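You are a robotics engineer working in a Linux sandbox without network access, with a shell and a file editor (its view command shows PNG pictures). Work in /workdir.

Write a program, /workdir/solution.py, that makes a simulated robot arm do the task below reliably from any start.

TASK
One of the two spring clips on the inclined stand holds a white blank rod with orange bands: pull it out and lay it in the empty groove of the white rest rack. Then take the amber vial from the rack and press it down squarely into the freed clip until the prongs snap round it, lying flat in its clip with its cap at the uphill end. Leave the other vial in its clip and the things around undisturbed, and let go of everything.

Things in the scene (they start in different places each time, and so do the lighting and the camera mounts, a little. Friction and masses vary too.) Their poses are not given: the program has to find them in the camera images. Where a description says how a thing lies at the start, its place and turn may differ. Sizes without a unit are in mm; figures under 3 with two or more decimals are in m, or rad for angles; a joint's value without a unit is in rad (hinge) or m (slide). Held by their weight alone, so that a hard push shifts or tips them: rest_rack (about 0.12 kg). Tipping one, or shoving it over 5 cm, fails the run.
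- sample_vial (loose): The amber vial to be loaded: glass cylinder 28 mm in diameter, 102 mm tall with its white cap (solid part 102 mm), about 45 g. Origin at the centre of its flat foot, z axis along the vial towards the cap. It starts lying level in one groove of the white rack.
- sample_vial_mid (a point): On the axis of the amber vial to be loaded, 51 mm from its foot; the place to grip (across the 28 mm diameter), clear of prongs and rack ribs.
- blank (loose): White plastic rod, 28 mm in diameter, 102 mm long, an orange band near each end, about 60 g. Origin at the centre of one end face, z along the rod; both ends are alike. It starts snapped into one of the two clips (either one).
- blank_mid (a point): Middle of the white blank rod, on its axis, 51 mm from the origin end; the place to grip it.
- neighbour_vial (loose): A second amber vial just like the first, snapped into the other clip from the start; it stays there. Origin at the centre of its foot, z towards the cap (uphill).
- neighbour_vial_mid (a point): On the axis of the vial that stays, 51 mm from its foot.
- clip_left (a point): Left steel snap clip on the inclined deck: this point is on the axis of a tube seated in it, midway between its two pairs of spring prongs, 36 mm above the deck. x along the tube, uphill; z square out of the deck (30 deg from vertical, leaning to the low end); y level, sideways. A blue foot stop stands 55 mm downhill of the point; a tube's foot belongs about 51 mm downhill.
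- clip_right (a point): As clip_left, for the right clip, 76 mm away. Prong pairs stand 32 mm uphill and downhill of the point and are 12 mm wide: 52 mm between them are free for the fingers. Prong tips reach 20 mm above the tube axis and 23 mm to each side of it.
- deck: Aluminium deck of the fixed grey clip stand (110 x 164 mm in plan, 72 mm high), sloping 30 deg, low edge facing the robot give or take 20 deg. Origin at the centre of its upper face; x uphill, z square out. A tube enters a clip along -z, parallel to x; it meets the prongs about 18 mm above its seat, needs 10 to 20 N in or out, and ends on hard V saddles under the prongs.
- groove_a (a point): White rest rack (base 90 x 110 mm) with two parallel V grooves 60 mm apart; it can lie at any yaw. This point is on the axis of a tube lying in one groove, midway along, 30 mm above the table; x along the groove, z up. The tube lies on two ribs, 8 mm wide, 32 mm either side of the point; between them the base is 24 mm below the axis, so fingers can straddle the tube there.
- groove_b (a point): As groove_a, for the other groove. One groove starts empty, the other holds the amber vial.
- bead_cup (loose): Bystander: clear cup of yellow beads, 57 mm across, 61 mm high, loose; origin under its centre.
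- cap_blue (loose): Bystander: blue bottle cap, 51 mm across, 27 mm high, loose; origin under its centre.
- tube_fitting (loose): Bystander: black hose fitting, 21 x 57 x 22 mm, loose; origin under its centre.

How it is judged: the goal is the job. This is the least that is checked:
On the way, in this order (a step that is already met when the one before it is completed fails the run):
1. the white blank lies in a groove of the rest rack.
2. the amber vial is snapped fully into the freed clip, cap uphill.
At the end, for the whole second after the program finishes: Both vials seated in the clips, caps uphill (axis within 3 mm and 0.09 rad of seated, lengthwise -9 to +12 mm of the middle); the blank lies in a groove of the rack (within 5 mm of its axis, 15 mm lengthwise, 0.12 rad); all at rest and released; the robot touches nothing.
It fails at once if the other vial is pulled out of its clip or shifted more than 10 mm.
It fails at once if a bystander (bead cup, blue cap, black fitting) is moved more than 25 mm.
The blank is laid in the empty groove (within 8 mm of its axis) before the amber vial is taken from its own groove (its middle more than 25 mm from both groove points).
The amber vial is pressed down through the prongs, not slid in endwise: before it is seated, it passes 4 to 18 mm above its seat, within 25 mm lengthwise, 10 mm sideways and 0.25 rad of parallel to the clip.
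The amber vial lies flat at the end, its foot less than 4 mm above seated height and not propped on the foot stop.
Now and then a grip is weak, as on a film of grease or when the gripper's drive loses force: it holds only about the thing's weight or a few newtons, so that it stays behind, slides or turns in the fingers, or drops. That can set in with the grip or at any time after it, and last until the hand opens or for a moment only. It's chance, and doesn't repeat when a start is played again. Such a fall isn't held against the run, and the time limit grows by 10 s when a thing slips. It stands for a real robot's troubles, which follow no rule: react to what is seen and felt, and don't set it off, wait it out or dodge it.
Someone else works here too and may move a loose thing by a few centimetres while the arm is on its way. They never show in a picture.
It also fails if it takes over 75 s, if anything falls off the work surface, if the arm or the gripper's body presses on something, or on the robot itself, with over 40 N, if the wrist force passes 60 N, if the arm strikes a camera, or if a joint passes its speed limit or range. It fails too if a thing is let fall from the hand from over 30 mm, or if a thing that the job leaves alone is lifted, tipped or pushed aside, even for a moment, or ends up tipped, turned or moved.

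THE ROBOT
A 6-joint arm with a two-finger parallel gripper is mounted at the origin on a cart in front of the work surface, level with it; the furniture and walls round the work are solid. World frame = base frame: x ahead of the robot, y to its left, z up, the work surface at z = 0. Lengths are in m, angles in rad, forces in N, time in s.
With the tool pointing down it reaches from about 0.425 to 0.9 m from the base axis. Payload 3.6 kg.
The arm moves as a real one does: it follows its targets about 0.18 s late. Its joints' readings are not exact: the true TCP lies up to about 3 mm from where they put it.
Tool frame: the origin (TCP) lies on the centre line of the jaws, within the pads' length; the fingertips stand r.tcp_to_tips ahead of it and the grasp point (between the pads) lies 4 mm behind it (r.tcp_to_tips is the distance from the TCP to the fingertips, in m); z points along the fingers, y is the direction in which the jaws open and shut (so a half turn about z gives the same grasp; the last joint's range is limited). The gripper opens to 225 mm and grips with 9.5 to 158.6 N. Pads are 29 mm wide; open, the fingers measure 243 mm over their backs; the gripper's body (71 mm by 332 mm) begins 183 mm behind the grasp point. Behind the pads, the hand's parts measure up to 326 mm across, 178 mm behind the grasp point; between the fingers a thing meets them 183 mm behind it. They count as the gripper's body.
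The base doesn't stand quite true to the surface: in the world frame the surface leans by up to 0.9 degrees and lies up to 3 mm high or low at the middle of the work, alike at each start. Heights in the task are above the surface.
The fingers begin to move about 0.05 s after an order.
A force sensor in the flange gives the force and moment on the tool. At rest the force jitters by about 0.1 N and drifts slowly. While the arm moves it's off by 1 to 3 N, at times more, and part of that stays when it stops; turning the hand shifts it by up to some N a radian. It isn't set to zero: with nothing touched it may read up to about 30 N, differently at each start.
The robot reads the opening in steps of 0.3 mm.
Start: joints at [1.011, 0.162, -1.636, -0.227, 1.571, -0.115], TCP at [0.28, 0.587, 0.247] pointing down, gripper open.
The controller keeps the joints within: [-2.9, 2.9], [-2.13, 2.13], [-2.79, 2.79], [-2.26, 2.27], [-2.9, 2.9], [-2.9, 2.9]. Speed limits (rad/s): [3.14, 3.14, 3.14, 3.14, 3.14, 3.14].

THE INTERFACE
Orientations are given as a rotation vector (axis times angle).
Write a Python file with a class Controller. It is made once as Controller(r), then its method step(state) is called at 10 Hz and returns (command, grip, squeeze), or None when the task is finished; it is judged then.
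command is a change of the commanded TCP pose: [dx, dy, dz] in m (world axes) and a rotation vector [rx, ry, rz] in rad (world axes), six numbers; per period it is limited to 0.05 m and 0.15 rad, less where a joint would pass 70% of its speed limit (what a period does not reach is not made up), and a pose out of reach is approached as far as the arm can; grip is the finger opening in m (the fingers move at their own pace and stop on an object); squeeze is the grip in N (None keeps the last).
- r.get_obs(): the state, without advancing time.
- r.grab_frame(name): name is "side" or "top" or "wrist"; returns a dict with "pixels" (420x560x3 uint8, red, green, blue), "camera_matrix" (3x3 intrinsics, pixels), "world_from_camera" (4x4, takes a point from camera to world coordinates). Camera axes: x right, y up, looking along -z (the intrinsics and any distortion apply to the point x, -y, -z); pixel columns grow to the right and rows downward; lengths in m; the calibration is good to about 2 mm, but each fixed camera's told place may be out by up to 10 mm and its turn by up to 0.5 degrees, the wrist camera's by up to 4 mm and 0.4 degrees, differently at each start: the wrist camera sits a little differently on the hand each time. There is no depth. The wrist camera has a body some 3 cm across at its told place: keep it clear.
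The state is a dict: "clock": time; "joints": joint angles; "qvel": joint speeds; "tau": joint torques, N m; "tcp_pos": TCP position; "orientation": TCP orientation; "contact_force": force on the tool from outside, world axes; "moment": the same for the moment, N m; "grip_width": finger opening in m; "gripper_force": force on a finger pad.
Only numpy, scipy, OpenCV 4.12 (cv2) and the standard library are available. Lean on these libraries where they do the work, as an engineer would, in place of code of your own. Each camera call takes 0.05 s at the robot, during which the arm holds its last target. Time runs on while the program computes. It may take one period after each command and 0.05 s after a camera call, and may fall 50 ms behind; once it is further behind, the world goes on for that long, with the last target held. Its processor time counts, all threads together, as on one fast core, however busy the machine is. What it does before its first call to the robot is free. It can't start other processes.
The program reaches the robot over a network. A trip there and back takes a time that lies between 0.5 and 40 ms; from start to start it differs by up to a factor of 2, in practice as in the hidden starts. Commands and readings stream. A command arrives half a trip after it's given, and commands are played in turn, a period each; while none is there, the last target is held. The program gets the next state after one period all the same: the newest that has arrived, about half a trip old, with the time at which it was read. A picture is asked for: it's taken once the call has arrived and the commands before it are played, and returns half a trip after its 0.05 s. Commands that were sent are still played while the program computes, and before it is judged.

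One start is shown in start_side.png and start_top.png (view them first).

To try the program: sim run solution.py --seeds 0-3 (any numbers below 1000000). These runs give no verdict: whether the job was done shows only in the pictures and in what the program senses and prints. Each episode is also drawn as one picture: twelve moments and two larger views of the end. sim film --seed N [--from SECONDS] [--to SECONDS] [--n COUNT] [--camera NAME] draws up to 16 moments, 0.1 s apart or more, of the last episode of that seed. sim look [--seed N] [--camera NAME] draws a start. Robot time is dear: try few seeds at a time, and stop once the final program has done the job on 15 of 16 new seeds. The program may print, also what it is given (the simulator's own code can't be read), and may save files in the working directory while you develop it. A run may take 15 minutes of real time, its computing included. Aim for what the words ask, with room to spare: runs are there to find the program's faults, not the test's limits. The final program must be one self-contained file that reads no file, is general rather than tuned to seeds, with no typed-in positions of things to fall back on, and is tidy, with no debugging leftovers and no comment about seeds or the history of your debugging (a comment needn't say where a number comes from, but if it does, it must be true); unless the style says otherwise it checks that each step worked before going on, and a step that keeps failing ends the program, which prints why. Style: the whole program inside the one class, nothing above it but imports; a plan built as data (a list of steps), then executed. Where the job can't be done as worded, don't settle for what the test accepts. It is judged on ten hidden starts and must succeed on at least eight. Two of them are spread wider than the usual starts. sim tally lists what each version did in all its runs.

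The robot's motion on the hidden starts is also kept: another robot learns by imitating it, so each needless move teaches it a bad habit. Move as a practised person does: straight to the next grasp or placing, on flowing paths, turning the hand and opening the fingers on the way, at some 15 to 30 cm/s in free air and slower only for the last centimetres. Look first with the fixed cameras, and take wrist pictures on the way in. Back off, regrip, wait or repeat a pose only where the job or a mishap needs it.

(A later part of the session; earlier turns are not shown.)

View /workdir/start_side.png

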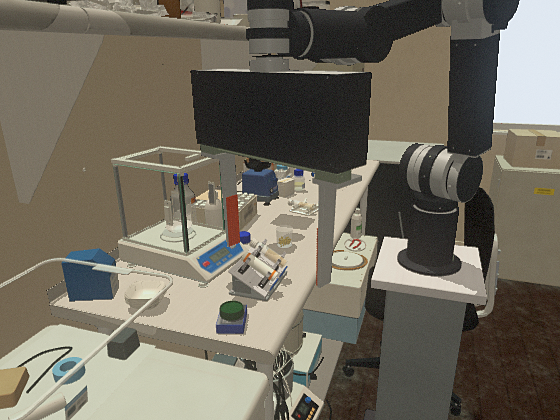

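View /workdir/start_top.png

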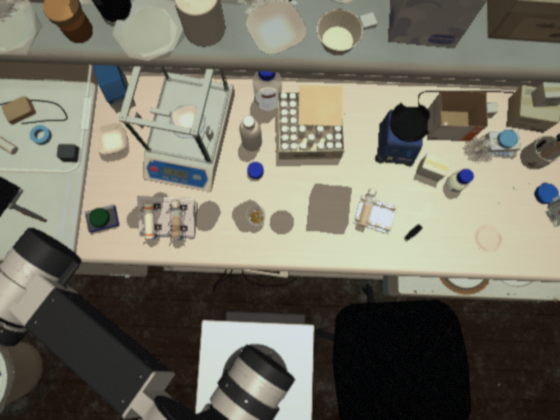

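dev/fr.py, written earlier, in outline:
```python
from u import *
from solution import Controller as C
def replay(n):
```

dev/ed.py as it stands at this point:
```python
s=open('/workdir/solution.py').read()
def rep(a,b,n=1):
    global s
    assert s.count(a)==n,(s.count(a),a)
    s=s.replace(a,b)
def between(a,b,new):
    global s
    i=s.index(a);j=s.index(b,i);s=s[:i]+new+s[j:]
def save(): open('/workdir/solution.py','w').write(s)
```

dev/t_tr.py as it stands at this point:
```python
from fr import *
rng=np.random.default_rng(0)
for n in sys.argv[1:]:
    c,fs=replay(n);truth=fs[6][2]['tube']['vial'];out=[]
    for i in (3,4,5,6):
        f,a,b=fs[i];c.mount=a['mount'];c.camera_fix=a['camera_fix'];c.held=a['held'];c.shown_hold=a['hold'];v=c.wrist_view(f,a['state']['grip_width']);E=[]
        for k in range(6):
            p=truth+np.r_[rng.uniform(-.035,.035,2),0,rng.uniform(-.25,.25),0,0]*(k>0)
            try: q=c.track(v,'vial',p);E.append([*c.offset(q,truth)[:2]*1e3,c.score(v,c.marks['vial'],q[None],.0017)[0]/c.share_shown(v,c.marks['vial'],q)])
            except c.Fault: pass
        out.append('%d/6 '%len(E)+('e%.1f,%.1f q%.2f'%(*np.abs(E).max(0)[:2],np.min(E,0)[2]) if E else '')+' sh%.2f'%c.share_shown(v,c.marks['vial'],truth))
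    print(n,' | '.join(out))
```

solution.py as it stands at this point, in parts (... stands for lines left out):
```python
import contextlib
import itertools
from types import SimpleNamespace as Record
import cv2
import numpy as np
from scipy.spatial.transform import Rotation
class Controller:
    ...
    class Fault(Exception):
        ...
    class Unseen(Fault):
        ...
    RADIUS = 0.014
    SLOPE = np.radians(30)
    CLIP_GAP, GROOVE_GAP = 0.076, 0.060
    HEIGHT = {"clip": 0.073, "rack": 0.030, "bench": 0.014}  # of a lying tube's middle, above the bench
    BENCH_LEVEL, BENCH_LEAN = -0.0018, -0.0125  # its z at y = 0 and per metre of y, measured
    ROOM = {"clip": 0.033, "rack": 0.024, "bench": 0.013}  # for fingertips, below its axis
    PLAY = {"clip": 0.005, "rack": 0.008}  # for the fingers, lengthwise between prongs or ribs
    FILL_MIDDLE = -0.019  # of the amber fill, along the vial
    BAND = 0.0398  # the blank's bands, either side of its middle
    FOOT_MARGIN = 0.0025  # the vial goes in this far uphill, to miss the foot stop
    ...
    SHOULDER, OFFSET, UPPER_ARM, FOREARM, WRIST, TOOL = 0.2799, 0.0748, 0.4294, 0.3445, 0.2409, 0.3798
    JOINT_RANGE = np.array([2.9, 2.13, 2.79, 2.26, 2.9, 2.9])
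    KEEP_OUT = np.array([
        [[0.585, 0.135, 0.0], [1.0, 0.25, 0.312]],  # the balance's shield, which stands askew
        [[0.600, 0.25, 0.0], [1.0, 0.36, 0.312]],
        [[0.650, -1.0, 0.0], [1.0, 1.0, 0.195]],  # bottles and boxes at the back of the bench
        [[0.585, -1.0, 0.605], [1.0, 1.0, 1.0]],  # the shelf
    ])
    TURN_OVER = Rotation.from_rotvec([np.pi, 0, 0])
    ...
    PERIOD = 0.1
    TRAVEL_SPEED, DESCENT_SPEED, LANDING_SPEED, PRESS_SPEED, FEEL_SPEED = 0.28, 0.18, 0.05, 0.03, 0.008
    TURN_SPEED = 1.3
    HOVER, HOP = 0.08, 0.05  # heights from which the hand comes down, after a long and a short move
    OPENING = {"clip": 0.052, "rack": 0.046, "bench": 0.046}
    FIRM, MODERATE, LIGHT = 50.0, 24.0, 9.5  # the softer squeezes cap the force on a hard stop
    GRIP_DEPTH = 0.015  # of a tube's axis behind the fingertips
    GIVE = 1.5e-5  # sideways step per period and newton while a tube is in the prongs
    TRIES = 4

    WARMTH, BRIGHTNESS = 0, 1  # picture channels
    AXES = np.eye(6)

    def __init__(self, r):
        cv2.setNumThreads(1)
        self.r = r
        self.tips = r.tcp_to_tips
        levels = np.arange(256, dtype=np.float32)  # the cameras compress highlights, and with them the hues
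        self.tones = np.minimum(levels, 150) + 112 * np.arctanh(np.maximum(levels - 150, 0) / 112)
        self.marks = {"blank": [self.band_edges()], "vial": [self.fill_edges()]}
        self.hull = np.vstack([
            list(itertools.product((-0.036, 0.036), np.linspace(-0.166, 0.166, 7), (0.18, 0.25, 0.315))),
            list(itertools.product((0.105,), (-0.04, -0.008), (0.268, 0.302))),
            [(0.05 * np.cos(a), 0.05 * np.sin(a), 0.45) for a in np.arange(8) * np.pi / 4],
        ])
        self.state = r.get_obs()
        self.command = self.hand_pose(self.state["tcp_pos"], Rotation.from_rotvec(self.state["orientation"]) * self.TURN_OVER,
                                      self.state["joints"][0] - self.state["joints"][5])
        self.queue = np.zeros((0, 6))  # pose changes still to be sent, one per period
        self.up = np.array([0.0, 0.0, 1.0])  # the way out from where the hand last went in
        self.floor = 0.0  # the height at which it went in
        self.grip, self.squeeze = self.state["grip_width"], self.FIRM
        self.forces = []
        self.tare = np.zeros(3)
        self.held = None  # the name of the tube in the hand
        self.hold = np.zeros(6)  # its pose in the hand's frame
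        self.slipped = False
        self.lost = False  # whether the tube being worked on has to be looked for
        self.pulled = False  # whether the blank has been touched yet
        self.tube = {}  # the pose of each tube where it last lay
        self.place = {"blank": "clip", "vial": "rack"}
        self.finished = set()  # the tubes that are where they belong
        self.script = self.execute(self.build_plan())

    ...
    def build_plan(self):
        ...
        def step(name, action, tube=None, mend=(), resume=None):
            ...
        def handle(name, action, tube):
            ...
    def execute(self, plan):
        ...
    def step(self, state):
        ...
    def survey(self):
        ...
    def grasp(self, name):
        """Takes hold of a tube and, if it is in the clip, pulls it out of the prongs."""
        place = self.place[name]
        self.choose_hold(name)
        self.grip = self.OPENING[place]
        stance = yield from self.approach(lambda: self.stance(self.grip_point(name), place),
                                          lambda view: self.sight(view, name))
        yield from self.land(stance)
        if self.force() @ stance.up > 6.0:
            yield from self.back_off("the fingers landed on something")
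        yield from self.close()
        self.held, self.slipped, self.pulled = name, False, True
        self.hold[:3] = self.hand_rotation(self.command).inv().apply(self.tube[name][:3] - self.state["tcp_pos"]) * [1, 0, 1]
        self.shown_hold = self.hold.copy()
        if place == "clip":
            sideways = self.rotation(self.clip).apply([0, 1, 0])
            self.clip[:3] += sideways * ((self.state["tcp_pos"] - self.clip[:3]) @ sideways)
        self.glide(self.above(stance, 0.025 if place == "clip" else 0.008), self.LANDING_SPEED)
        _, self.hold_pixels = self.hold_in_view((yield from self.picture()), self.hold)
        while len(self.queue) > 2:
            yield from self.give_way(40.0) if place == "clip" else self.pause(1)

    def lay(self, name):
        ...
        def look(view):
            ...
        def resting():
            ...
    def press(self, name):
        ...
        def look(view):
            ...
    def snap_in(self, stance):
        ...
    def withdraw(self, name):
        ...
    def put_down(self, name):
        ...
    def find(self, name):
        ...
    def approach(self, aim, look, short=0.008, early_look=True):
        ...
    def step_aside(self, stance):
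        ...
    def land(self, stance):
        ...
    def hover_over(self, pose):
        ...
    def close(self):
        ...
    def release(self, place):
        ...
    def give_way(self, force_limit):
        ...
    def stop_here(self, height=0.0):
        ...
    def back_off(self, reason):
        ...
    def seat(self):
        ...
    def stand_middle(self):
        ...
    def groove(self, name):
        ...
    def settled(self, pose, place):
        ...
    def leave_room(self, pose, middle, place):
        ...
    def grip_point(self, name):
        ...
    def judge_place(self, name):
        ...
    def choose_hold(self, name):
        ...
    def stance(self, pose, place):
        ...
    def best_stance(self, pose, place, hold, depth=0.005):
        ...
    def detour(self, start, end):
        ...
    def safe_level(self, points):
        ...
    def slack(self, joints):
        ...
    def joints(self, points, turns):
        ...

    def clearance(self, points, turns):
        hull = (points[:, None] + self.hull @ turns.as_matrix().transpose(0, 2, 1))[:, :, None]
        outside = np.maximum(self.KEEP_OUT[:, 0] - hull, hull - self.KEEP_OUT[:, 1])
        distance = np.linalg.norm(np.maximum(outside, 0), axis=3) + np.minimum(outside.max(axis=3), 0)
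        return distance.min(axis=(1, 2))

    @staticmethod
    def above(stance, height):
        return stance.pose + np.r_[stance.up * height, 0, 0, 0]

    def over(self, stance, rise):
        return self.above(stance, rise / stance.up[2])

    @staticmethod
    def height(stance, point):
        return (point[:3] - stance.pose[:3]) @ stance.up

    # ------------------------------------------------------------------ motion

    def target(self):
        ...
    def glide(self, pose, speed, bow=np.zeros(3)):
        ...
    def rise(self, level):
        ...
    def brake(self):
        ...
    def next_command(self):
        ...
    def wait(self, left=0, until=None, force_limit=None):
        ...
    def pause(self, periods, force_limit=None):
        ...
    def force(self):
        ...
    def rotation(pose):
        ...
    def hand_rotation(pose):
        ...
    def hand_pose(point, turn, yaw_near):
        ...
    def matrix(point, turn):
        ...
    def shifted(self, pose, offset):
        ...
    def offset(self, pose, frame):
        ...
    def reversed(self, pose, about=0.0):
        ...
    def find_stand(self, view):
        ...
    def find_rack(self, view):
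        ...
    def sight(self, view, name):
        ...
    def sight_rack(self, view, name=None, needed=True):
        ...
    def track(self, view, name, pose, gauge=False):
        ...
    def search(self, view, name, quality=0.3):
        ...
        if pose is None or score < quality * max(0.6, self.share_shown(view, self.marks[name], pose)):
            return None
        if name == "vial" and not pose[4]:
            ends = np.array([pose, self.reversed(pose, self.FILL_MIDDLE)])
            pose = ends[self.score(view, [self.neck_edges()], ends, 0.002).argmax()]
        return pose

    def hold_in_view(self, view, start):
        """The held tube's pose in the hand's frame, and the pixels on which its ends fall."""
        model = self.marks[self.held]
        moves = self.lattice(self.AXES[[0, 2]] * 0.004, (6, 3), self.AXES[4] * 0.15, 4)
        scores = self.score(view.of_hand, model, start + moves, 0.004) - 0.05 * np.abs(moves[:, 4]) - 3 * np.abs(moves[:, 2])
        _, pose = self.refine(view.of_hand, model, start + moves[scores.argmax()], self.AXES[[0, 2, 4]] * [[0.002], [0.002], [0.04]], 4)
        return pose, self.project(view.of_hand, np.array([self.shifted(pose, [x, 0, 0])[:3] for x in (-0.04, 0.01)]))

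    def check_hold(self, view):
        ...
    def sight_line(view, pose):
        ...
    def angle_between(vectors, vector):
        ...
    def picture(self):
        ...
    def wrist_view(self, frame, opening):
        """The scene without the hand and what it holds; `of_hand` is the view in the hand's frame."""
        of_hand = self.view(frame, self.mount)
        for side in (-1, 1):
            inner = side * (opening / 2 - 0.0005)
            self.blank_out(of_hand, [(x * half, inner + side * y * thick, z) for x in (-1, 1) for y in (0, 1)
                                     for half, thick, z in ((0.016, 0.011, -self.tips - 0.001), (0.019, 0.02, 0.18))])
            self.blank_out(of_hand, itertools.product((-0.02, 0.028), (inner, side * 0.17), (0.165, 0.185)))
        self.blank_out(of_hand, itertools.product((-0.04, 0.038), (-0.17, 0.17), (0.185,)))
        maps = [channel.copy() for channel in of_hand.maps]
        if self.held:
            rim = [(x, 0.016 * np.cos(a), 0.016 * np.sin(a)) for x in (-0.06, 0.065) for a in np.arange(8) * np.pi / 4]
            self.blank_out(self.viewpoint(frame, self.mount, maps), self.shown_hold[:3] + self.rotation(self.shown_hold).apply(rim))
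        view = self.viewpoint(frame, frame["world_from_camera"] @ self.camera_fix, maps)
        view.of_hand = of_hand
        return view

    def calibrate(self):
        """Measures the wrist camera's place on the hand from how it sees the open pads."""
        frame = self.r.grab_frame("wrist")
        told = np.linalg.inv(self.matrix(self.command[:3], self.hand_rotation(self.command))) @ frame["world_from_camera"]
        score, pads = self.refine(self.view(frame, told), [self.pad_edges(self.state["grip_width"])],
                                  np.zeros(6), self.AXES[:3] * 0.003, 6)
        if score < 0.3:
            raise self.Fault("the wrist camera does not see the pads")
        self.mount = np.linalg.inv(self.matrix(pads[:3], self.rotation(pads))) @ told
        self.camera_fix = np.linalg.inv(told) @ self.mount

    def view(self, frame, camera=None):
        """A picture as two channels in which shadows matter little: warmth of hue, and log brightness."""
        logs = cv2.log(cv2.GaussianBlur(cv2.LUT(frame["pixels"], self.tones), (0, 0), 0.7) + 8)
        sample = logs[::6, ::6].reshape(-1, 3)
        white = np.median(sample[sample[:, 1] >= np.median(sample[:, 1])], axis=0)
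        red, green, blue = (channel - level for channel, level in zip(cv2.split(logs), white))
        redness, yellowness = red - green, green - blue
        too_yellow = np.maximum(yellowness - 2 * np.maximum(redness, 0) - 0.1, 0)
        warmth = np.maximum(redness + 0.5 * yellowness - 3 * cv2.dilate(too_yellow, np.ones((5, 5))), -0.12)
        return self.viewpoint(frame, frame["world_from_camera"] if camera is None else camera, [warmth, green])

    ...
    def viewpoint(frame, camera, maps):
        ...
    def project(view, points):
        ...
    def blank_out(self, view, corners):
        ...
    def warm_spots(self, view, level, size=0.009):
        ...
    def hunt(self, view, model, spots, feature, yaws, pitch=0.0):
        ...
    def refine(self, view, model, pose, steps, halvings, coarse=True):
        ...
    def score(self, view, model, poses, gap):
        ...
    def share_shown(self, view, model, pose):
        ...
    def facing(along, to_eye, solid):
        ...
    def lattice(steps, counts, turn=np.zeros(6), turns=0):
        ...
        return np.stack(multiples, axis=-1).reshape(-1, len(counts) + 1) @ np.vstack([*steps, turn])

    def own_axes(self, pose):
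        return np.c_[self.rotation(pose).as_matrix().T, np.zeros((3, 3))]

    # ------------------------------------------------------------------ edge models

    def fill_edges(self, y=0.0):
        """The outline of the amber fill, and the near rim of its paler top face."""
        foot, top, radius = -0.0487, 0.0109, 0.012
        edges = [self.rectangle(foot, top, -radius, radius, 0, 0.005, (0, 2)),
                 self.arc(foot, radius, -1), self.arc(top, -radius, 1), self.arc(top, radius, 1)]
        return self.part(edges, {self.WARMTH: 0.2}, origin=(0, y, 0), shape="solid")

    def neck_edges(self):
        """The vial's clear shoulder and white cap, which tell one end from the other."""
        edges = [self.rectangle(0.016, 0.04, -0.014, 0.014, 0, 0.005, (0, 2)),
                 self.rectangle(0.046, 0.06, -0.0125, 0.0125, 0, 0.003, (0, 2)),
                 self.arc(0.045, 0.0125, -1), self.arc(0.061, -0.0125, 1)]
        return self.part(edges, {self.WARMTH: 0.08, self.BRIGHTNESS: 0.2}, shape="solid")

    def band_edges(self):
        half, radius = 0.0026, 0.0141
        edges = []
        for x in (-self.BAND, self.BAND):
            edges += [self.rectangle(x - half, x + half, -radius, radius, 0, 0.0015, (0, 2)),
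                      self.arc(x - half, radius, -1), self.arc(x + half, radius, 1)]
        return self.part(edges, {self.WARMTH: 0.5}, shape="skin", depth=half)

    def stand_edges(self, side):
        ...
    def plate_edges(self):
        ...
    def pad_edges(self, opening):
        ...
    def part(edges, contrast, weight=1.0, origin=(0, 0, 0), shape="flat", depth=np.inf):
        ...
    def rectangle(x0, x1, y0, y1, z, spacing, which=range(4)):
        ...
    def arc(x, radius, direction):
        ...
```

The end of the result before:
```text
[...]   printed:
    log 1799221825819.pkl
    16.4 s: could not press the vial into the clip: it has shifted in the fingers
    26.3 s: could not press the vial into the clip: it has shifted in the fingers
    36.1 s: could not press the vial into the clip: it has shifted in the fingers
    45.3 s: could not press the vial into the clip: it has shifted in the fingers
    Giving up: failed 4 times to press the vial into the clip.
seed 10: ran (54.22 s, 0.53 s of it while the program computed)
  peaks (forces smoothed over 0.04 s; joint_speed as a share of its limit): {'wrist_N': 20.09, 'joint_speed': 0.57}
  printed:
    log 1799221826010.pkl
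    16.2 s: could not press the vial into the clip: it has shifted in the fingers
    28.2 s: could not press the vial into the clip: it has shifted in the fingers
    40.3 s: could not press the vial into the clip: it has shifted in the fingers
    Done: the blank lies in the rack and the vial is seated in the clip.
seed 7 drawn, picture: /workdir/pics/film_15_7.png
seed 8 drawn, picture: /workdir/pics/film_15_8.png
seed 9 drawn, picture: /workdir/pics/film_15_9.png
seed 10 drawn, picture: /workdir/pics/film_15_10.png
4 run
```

```bash
cd /workdir/dev; cat > t_h.py <<'E'
from fr import *
ims=[]
for n in sys.argv[1:]:
    c,fs=replay(n);k=0
    for f,a,b in fs:
        if a['held']!='vial' or k>2: continue
        k+=1;c.mount=a['mount'];c.camera_fix=a['camera_fix'];c.held=a['held'];c.shown_hold=h=a['hold'] if k==1 else h;v=c.wrist_view(f,a['state']['grip_width']).of_hand
        xs=h+np.outer(np.arange(-12,13)*.001,c.AXES[0]);sc=c.score(v,c.marks['vial'],xs,.0015)
        q,px=c.hold_in_view(type('o',(),{'of_hand':v}),h)
        print(n,'%.1f'%a['state']['clock'],(h[[0,2,4]]*1e3).round(0),(q[[0,2,4]]*1e3).round(0),px.ravel().round(1),'x',sc.argmax()-12,(sc[6:19]*100).round(0).astype(int))
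        off=(215,200);m=v.maps[0][200:320,215:275];g=cv2.resize(cv2.applyColorMap(np.uint8(np.clip(np.nan_to_num(m,nan=-1)*500+60,0,255)),cv2.COLORMAP_VIRIDIS),None,fx=3,fy=3);draw(c,g,v,c.marks['vial'],q,(0,0,255),3,off)
        ims.append(np.vstack([cv2.resize(f['pixels'][200:320,215:275,::-1],None,fx=3,fy=3),g]))
cv2.imwrite('m.png',np.hstack(ims))
E
python3 t_h.py 7 8 9 10
```

View /workdir/dev/m.png

```text
7 12.8 [  3.   6. 262.] [  2.   1. 212.] [247.2 286.4 245.1 231. ] x 0 [11  8  8  9 13 18 23 22 16  9  6  6  6]
7 13.4 [  3.   6. 262.] [  0.  -3. 182.] [247.5 286.8 245.6 231.2] x 0 [11  9  9 10 14 19 24 22 12  4  3  6  6]
7 16.0 [  3.   6. 262.] [   6.   -3. -223.] [245.8 288.9 245.8 223.5] x 0 [ 8  6  7  8 11 16 20 20 14  7  3  3  4]
8 10.2 [  3.   4. 262.] [  3.   5. 257.] [245.8 285.8 243.3 231.5] x 0 [ 6  4  3  4 10 17 21 17 10  4  4  4  4]
8 10.7 [  3.   4. 262.] [  3.   3. 247.] [245.9 285.9 243.5 231.6] x 0 [ 6  5  4  5 11 18 20 16  9  4  4  4  5]
8 13.6 [  3.   4. 262.] [   4.   -9. -223.] [245.3 288.3 245.3 224.4] x 0 [ 4  1  0  3 12 19 21 17 10  4  3  4  5]
9 12.8 [  3.   6. 196.] [  4.   7. 176.] [249.1 287.  247.2 229.1] x 0 [ 8  7  6  5 10 17 21 18 12  7  5  5  6]
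9 13.4 [  3.   6. 196.] [  2.   4. 166.] [249.4 287.8 247.6 230.4] x 0 [ 7  7  6  7 13 19 20 15  9  6  5  6  6]
9 16.3 [  3.   6. 196.] [   4.   -2. -244.] [248.3 289.9 248.4 224.2] x 0 [ 5  5  5  8 14 20 20 15  9  6  5  6  7]
10 10.6 [  4.   2. 327.] [  5.   4. 312.] [244.5 282.1 241.7 230.5] x 0 [ 7  7  7  7 10 14 18 16 10  6  4  4  5]
10 11.2 [  4.   2. 327.] [  5.   4. 317.] [244.4 282.  241.6 230.6] x 0 [ 7  7  7  7 10 14 17 15 10  6  5  4  5]
10 14.0 [  4.   2. 327.] [  3.  -3. 237.] [244.9 282.5 242.6 229.1] x 0 [ 6  3  2  1  7 13 19 17 11  7  5  4  4]
```

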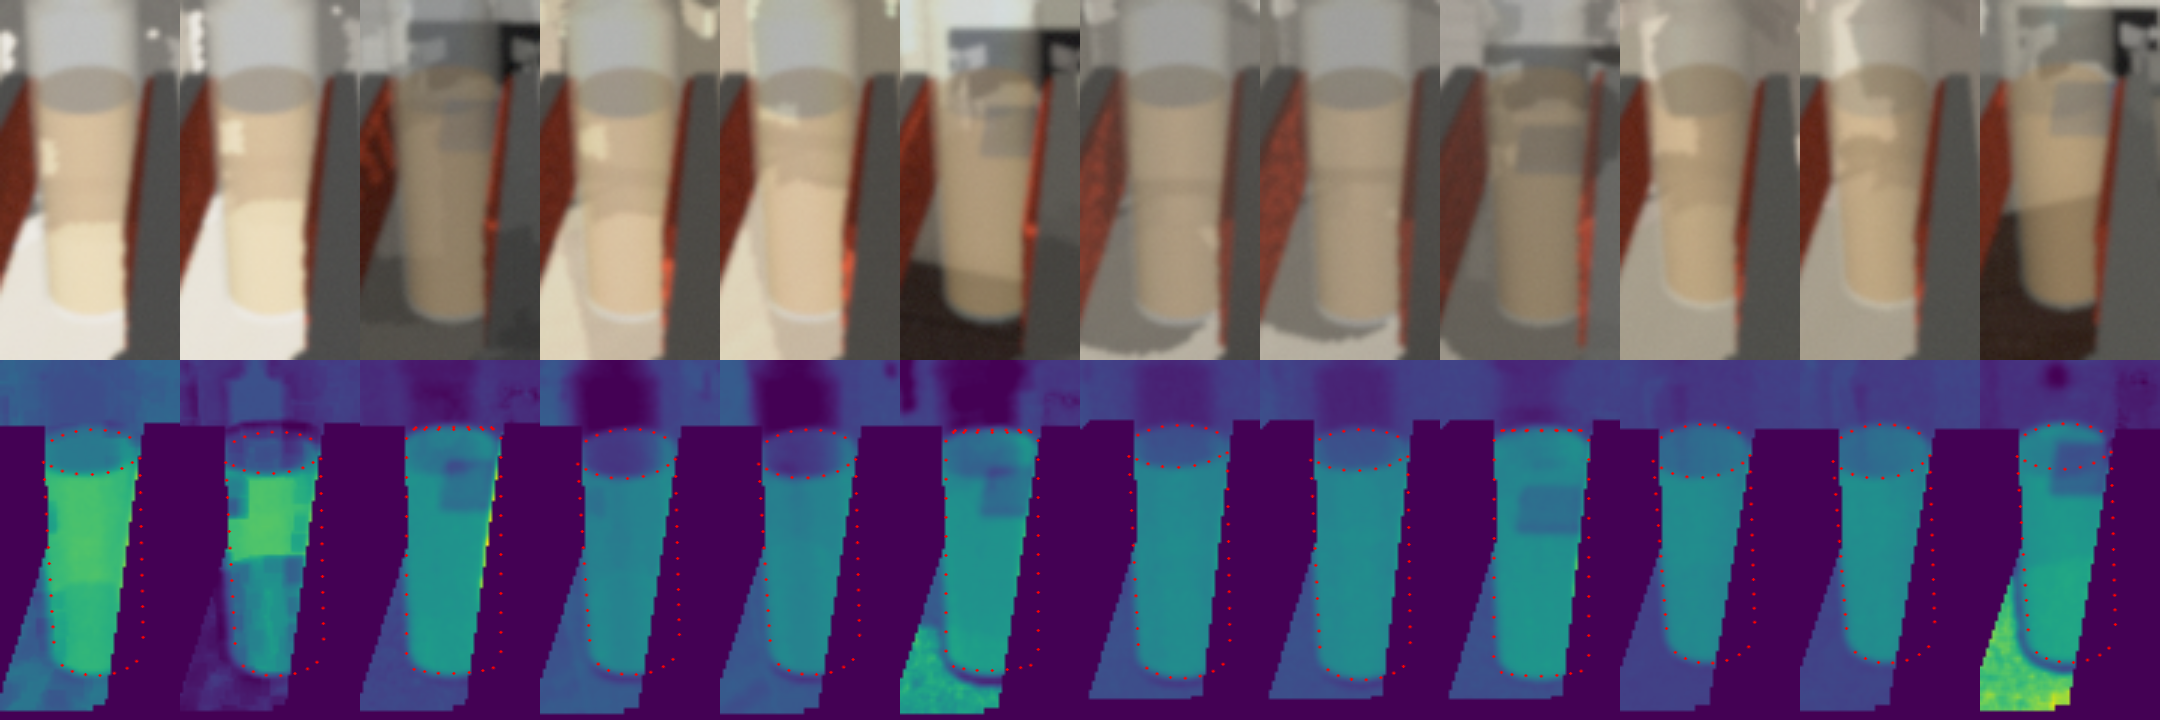

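```bash
cd /workdir/dev; python3 - <<'E'
from ed import *
between("    def hold_in_view","    @staticmethod\n    def sight_line",'''    def scan_hold(self, view):
        """For each end of the held tube, how well it shows at each of SLIDES along its axis."""
        poses = self.grasped + np.outer(self.SLIDES, self.own_axes(self.grasped)[0])
        return np.array([self.score(view.of_hand, [end], poses, 0.0015) for end in self.ends[self.held]])

    def note_hold(self, view):
        """Notes where the ends of a tube that has just been taken show, and corrects its place in the hand."""
        self.grasped = self.hold.copy()
        scans = self.scan_hold(view)
        self.hold_slide = self.SLIDES[(scans.sum(axis=0) - 10 * np.abs(self.SLIDES)).argmax()]
        self.hold_strength = scans[:, np.abs(self.SLIDES - self.hold_slide) < 0.0012].max(axis=1)
        if abs(self.hold_slide) > 0.003:
            self.hold[0] += self.hold_slide * np.cos(self.hold[3])

    def check_hold(self, view):
        """Notices if an end of the held tube no longer shows where it did."""
        scans = self.scan_hold(view)
        strength = scans[:, np.abs(self.SLIDES - self.hold_slide) < 0.0012].max(axis=1)
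        if np.any(strength < 0.35 * self.hold_strength):
            self.slipped = True
            self.hold[0] = self.grasped[0] + self.SLIDES[scans.sum(axis=0).argmax()] * np.cos(self.hold[3])

''')
rep("        _, self.hold_pixels = self.hold_in_view((yield from self.picture()), self.hold)\n","        self.note_hold((yield from self.picture()))\n")
rep("        self.shown_hold = self.hold.copy()\n","")
rep("self.shown_hold[:3] + self.rotation(self.shown_hold).apply(rim))","self.hold[:3] + self.rotation(self.hold).apply(rim))")
rep("for x in (-0.06, 0.065)","for x in (-0.07, 0.075)")
rep("    AXES = np.eye(6)\n","    AXES = np.eye(6)\n    SLIDES = np.arange(-60, 61) * 0.0005\n")
rep('''        self.marks = {"blank": [self.band_edges()], "vial": [self.fill_edges()]}
''','''        self.marks = {"blank": [self.band_edges(-self.BAND, self.BAND)], "vial": [self.fill_edges()]}
        self.ends = {"blank": [self.band_edges(-self.BAND), self.band_edges(self.BAND)],
                     "vial": [self.fill_edges(which=["foot"]), self.fill_edges(which=["top", "rim"])]}
''')
between("    def fill_edges","    def neck_edges",'''    def fill_edges(self, y=0.0, which=("sides", "foot", "top", "rim")):
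        """The outline of the amber fill, and the near rim of its paler top face."""
        foot, top, radius = -0.0487, 0.0109, 0.012
        edges = {"sides": self.rectangle(foot, top, -radius, radius, 0, 0.005, (0, 2)), "foot": self.arc(foot, radius, -1),
                 "top": self.arc(top, -radius, 1), "rim": self.arc(top, radius, 1)}
        return self.part([edges[name] for name in which], {self.WARMTH: 0.2}, origin=(0, y, 0), shape="solid")

''')
rep("def band_edges(self):","def band_edges(self, *bands):")
rep("for x in (-self.BAND, self.BAND):","for x in bands:")
between("    def view(self","        logs = ",'''    def view(self, frame, camera=None):
        """A picture as two channels in which shadows matter little: warmth of hue, and log brightness.

        Yellow, as of the beads, does not count as warm. The fixed camera shows it paler than the wrist's.
        """
''')
rep("np.maximum(redness, 0) - 0.1, 0)","np.maximum(redness, 0) - (0.1 if camera is None else 0.35), 0)")
save()
E
cat > t_h.py <<'E'
from fr import *
for n in sys.argv[1:]:
    c,fs=replay(n);held=None;out=[]
    for f,a,b in fs:
        if not a['held']: held=None;continue
        c.mount=a['mount'];c.camera_fix=a['camera_fix'];c.held=a['held']
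        if held!=a['held']: c.hold=a['hold'].copy()
        v=c.wrist_view(f,a['state']['grip_width'])
        if held!=a['held']:
            c.note_hold(v);held=c.held;out.append('\n   %s s%.1f %s:'%(held,c.hold_slide*1e3,c.hold_strength.round(2)))
            sc=c.scan_hold(v);out.append('(3mm:%s)'%(sc[:,np.abs(c.SLIDES-c.hold_slide-.003)<.0012].max(1)/c.hold_strength).round(1))
        else: out.append(str((c.scan_hold(v)[:,np.abs(c.SLIDES-c.hold_slide)<.0012].max(1)/c.hold_strength).round(2)))
    print(n,' '.join(out))
E
python3 t_h.py 1 2 3 4 5 6 7 8 9 10;python3 t_tr.py 1 2 3 4 5 6 7 8 9 10
```

```text
1 
   blank s0.5 [0.34 0.74]: (3mm:[0.3 0.6]) [0.92 0.97] [0.93 0.99] 
   vial s0.5 [0.28 0.33]: (3mm:[0.2 0.4]) [0.97 1.07] 
   vial s0.5 [0.34 0.35]: (3mm:[0.1 0.7]) [0.93 0.98] [1.09 1.02] [1.03 1.  ] 
   vial s0.5 [0.3  0.34]: (3mm:[0.5 0.3]) [1. 1.] [0.99 1.06]
2 
   blank s-0.5 [0.33 0.76]: (3mm:[0.6 0.6]) [1.03 0.98] [1.   0.98] 
   vial s0.0 [0.29 0.33]: (3mm:[0.3 0.7]) [0.94 0.98] [0.9  0.85]
3 
   blank s0.5 [0.34 0.78]: (3mm:[0.6 0.7]) [1.03 0.92] [1.03 0.91] 
   vial s0.0 [0.27 0.34]: (3mm:[0.3 0.5]) [0.99 0.93] [1.1  0.93] [0.83 0.92]
4 
   blank s0.0 [0.3  0.64]: (3mm:[0.5 0.6]) [1.03 0.83] [1.01 0.93] 
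   vial s0.0 [0.31 0.32]: (3mm:[0.4 0.7]) [0.99 0.99] [0.95 0.93] [0.59 0.97]
5 
   blank s0.0 [0.35 0.82]: (3mm:[0.8 0.7]) [1.02 0.91] [1.03 0.93] 
   vial s0.0 [0.31 0.36]: (3mm:[0.4 0.6]) [0.99 1.  ] [1.02 1.1 ] [0.64 1.04]
6 
   blank s0.0 [0.31 0.67]: (3mm:[0.4 0.7]) [0.91 0.91] [0.89 0.92] 
   vial s0.0 [0.28 0.31]: (3mm:[0.5 0.5]) [1.07 1.07] [1.19 1.01] [1.24 0.94]
7 
   blank s0.5 [0.33 0.73]: (3mm:[0.8 0.7]) [1.01 0.88] [0.88 0.84] 
   vial s0.5 [0.29 0.38]: (3mm:[0.3 0.6]) [0.99 1.  ] [1.07 0.96] [0.86 0.91] [1.   0.89] 
   vial s0.0 [0.29 0.38]: (3mm:[0.3 0.7]) [1.02 0.99] [1.08 1.01] [0.85 0.9 ] [1.01 0.85] 
   vial s0.0 [0.29 0.37]: (3mm:[0.2 0.6]) [0.99 0.99] [1.08 0.99] [0.83 0.89] [1.01 0.85] 
   vial s0.0 [0.29 0.38]: (3mm:[0.3 0.7]) [0.99 1.  ] [1.09 0.99]
8 
   blank s0.5 [0.33 0.77]: (3mm:[0.8 0.6]) [1.04 0.94] [1.04 0.96] 
   vial s0.0 [0.29 0.38]: (3mm:[0.3 0.4]) [0.99 0.98] [1.35 0.92] [1.03 0.68] [1.01 0.96] 
   vial s0.0 [0.27 0.38]: (3mm:[0.6 0.5]) [0.99 0.98] [1.36 0.93] [1.06 0.81] [1.03 0.94] 
   vial s0.0 [0.28 0.38]: (3mm:[0.6 0.5]) [0.98 0.98] [1.33 0.93] [1.03 0.8 ] [1.01 0.95] 
   vial s0.0 [0.28 0.38]: (3mm:[0.6 0.5]) [0.99 0.99] [1.32 0.94]
9 
   blank s-0.5 [0.35 0.67]: (3mm:[0.5 0.6]) [1.02 0.9 ] [1.   0.85] 
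   vial s0.0 [0.38 0.32]: (3mm:[0.3 0.6]) [0.98 0.98] [0.98 0.96] [0.86 0.92] [0.91 1.02] 
   vial s0.0 [0.37 0.32]: (3mm:[0.3 0.5]) [1.   0.99] [1.   0.93] [0.86 0.91] [1.21 1.02] 
   vial s0.0 [0.38 0.31]: (3mm:[0.3 0.5]) [1. 1.] [0.98 0.93] [0.84 0.93] [1.26 1.03] [0.91 1.02] 
   vial s0.0 [0.38 0.32]: (3mm:[0.3 0.5]) [0.99 0.97] [0.99 0.94]
10 
   blank s0.0 [0.28 0.66]: (3mm:[0.2 0.4]) [0.92 0.92] [0.95 0.93] 
   vial s0.0 [0.25 0.28]: (3mm:[0.4 0.6]) [1.   0.95] [1.21 1.1 ] [1.08 1.09] [0.98 0.91] [0.98 0.85] 
   vial s0.0 [0.24 0.27]: (3mm:[0.3 0.7]) [1.04 0.97] [1.24 1.16] [1.05 1.1 ] [1.04 0.94] [1.02 0.89] 
   vial s0.0 [0.24 0.27]: (3mm:[0.3 0.7]) [1.03 0.97] [1.17 1.16] [1.11 1.13] [1.03 0.98] [1.02 0.88] 
   vial s0.0 [0.26 0.27]: (3mm:[0.3 0.6]) [1.02 0.88] [1.19 1.02] [0.94 1.17]
1 6/6 e2.5,0.7 q0.42 sh1.00 | 6/6 e0.9,0.1 q0.48 sh0.87 | 6/6 e0.7,0.4 q0.45 sh0.60 | 6/6 e0.1,0.2 q0.50 sh1.00
2 6/6 e0.6,0.8 q0.44 sh1.00 | 6/6 e0.3,0.5 q0.45 sh0.93 | 6/6 e0.5,0.4 q0.39 sh0.64 | 6/6 e0.1,0.2 q0.42 sh0.64
3 0/6  sh0.00 | 6/6 e0.8,0.2 q0.49 sh0.80 | 6/6 e0.5,0.4 q0.32 sh0.53 | 6/6 e0.3,0.1 q0.48 sh1.00
4 6/6 e3.3,2.0 q0.51 sh0.58 | 6/6 e1.0,0.4 q0.41 sh1.00 | 6/6 e0.8,0.8 q0.38 sh0.71 | 6/6 e0.2,0.2 q0.44 sh1.00
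5 6/6 e1.2,1.0 q0.42 sh0.87 | 6/6 e0.2,0.6 q0.35 sh0.73 | 6/6 e0.4,0.6 q0.34 sh0.60 | 6/6 e0.2,0.2 q0.40 sh1.00
6 6/6 e0.4,2.0 q0.55 sh1.00 | 6/6 e1.3,0.9 q0.41 sh1.00 | 5/6 e0.9,0.8 q0.39 sh0.67 | 6/6 e0.1,0.1 q0.44 sh1.00
7 6/6 e0.4,2.0 q0.54 sh1.00 | 6/6 e0.8,0.1 q0.45 sh0.82 | 6/6 e28.1,73.8 q0.28 sh0.51 | 6/6 e0.1,0.1 q0.52 sh1.00
8 6/6 e0.8,0.7 q0.54 sh1.00 | 6/6 e0.4,0.9 q0.41 sh0.91 | 6/6 e26.7,65.5 q0.28 sh0.58 | 6/6 e0.2,0.1 q0.43 sh1.00
9 6/6 e1.3,0.6 q0.45 sh0.78 | 6/6 e0.5,1.0 q0.39 sh0.73 | 5/6 e28.5,58.6 q0.27 sh0.51 | 6/6 e0.1,0.2 q0.42 sh1.00
10 0/6  sh0.20 | 6/6 e1.2,0.4 q0.39 sh1.00 | 3/6 e0.6,0.6 q0.30 sh0.53 | 6/6 e0.2,0.2 q0.40 sh1.00
```

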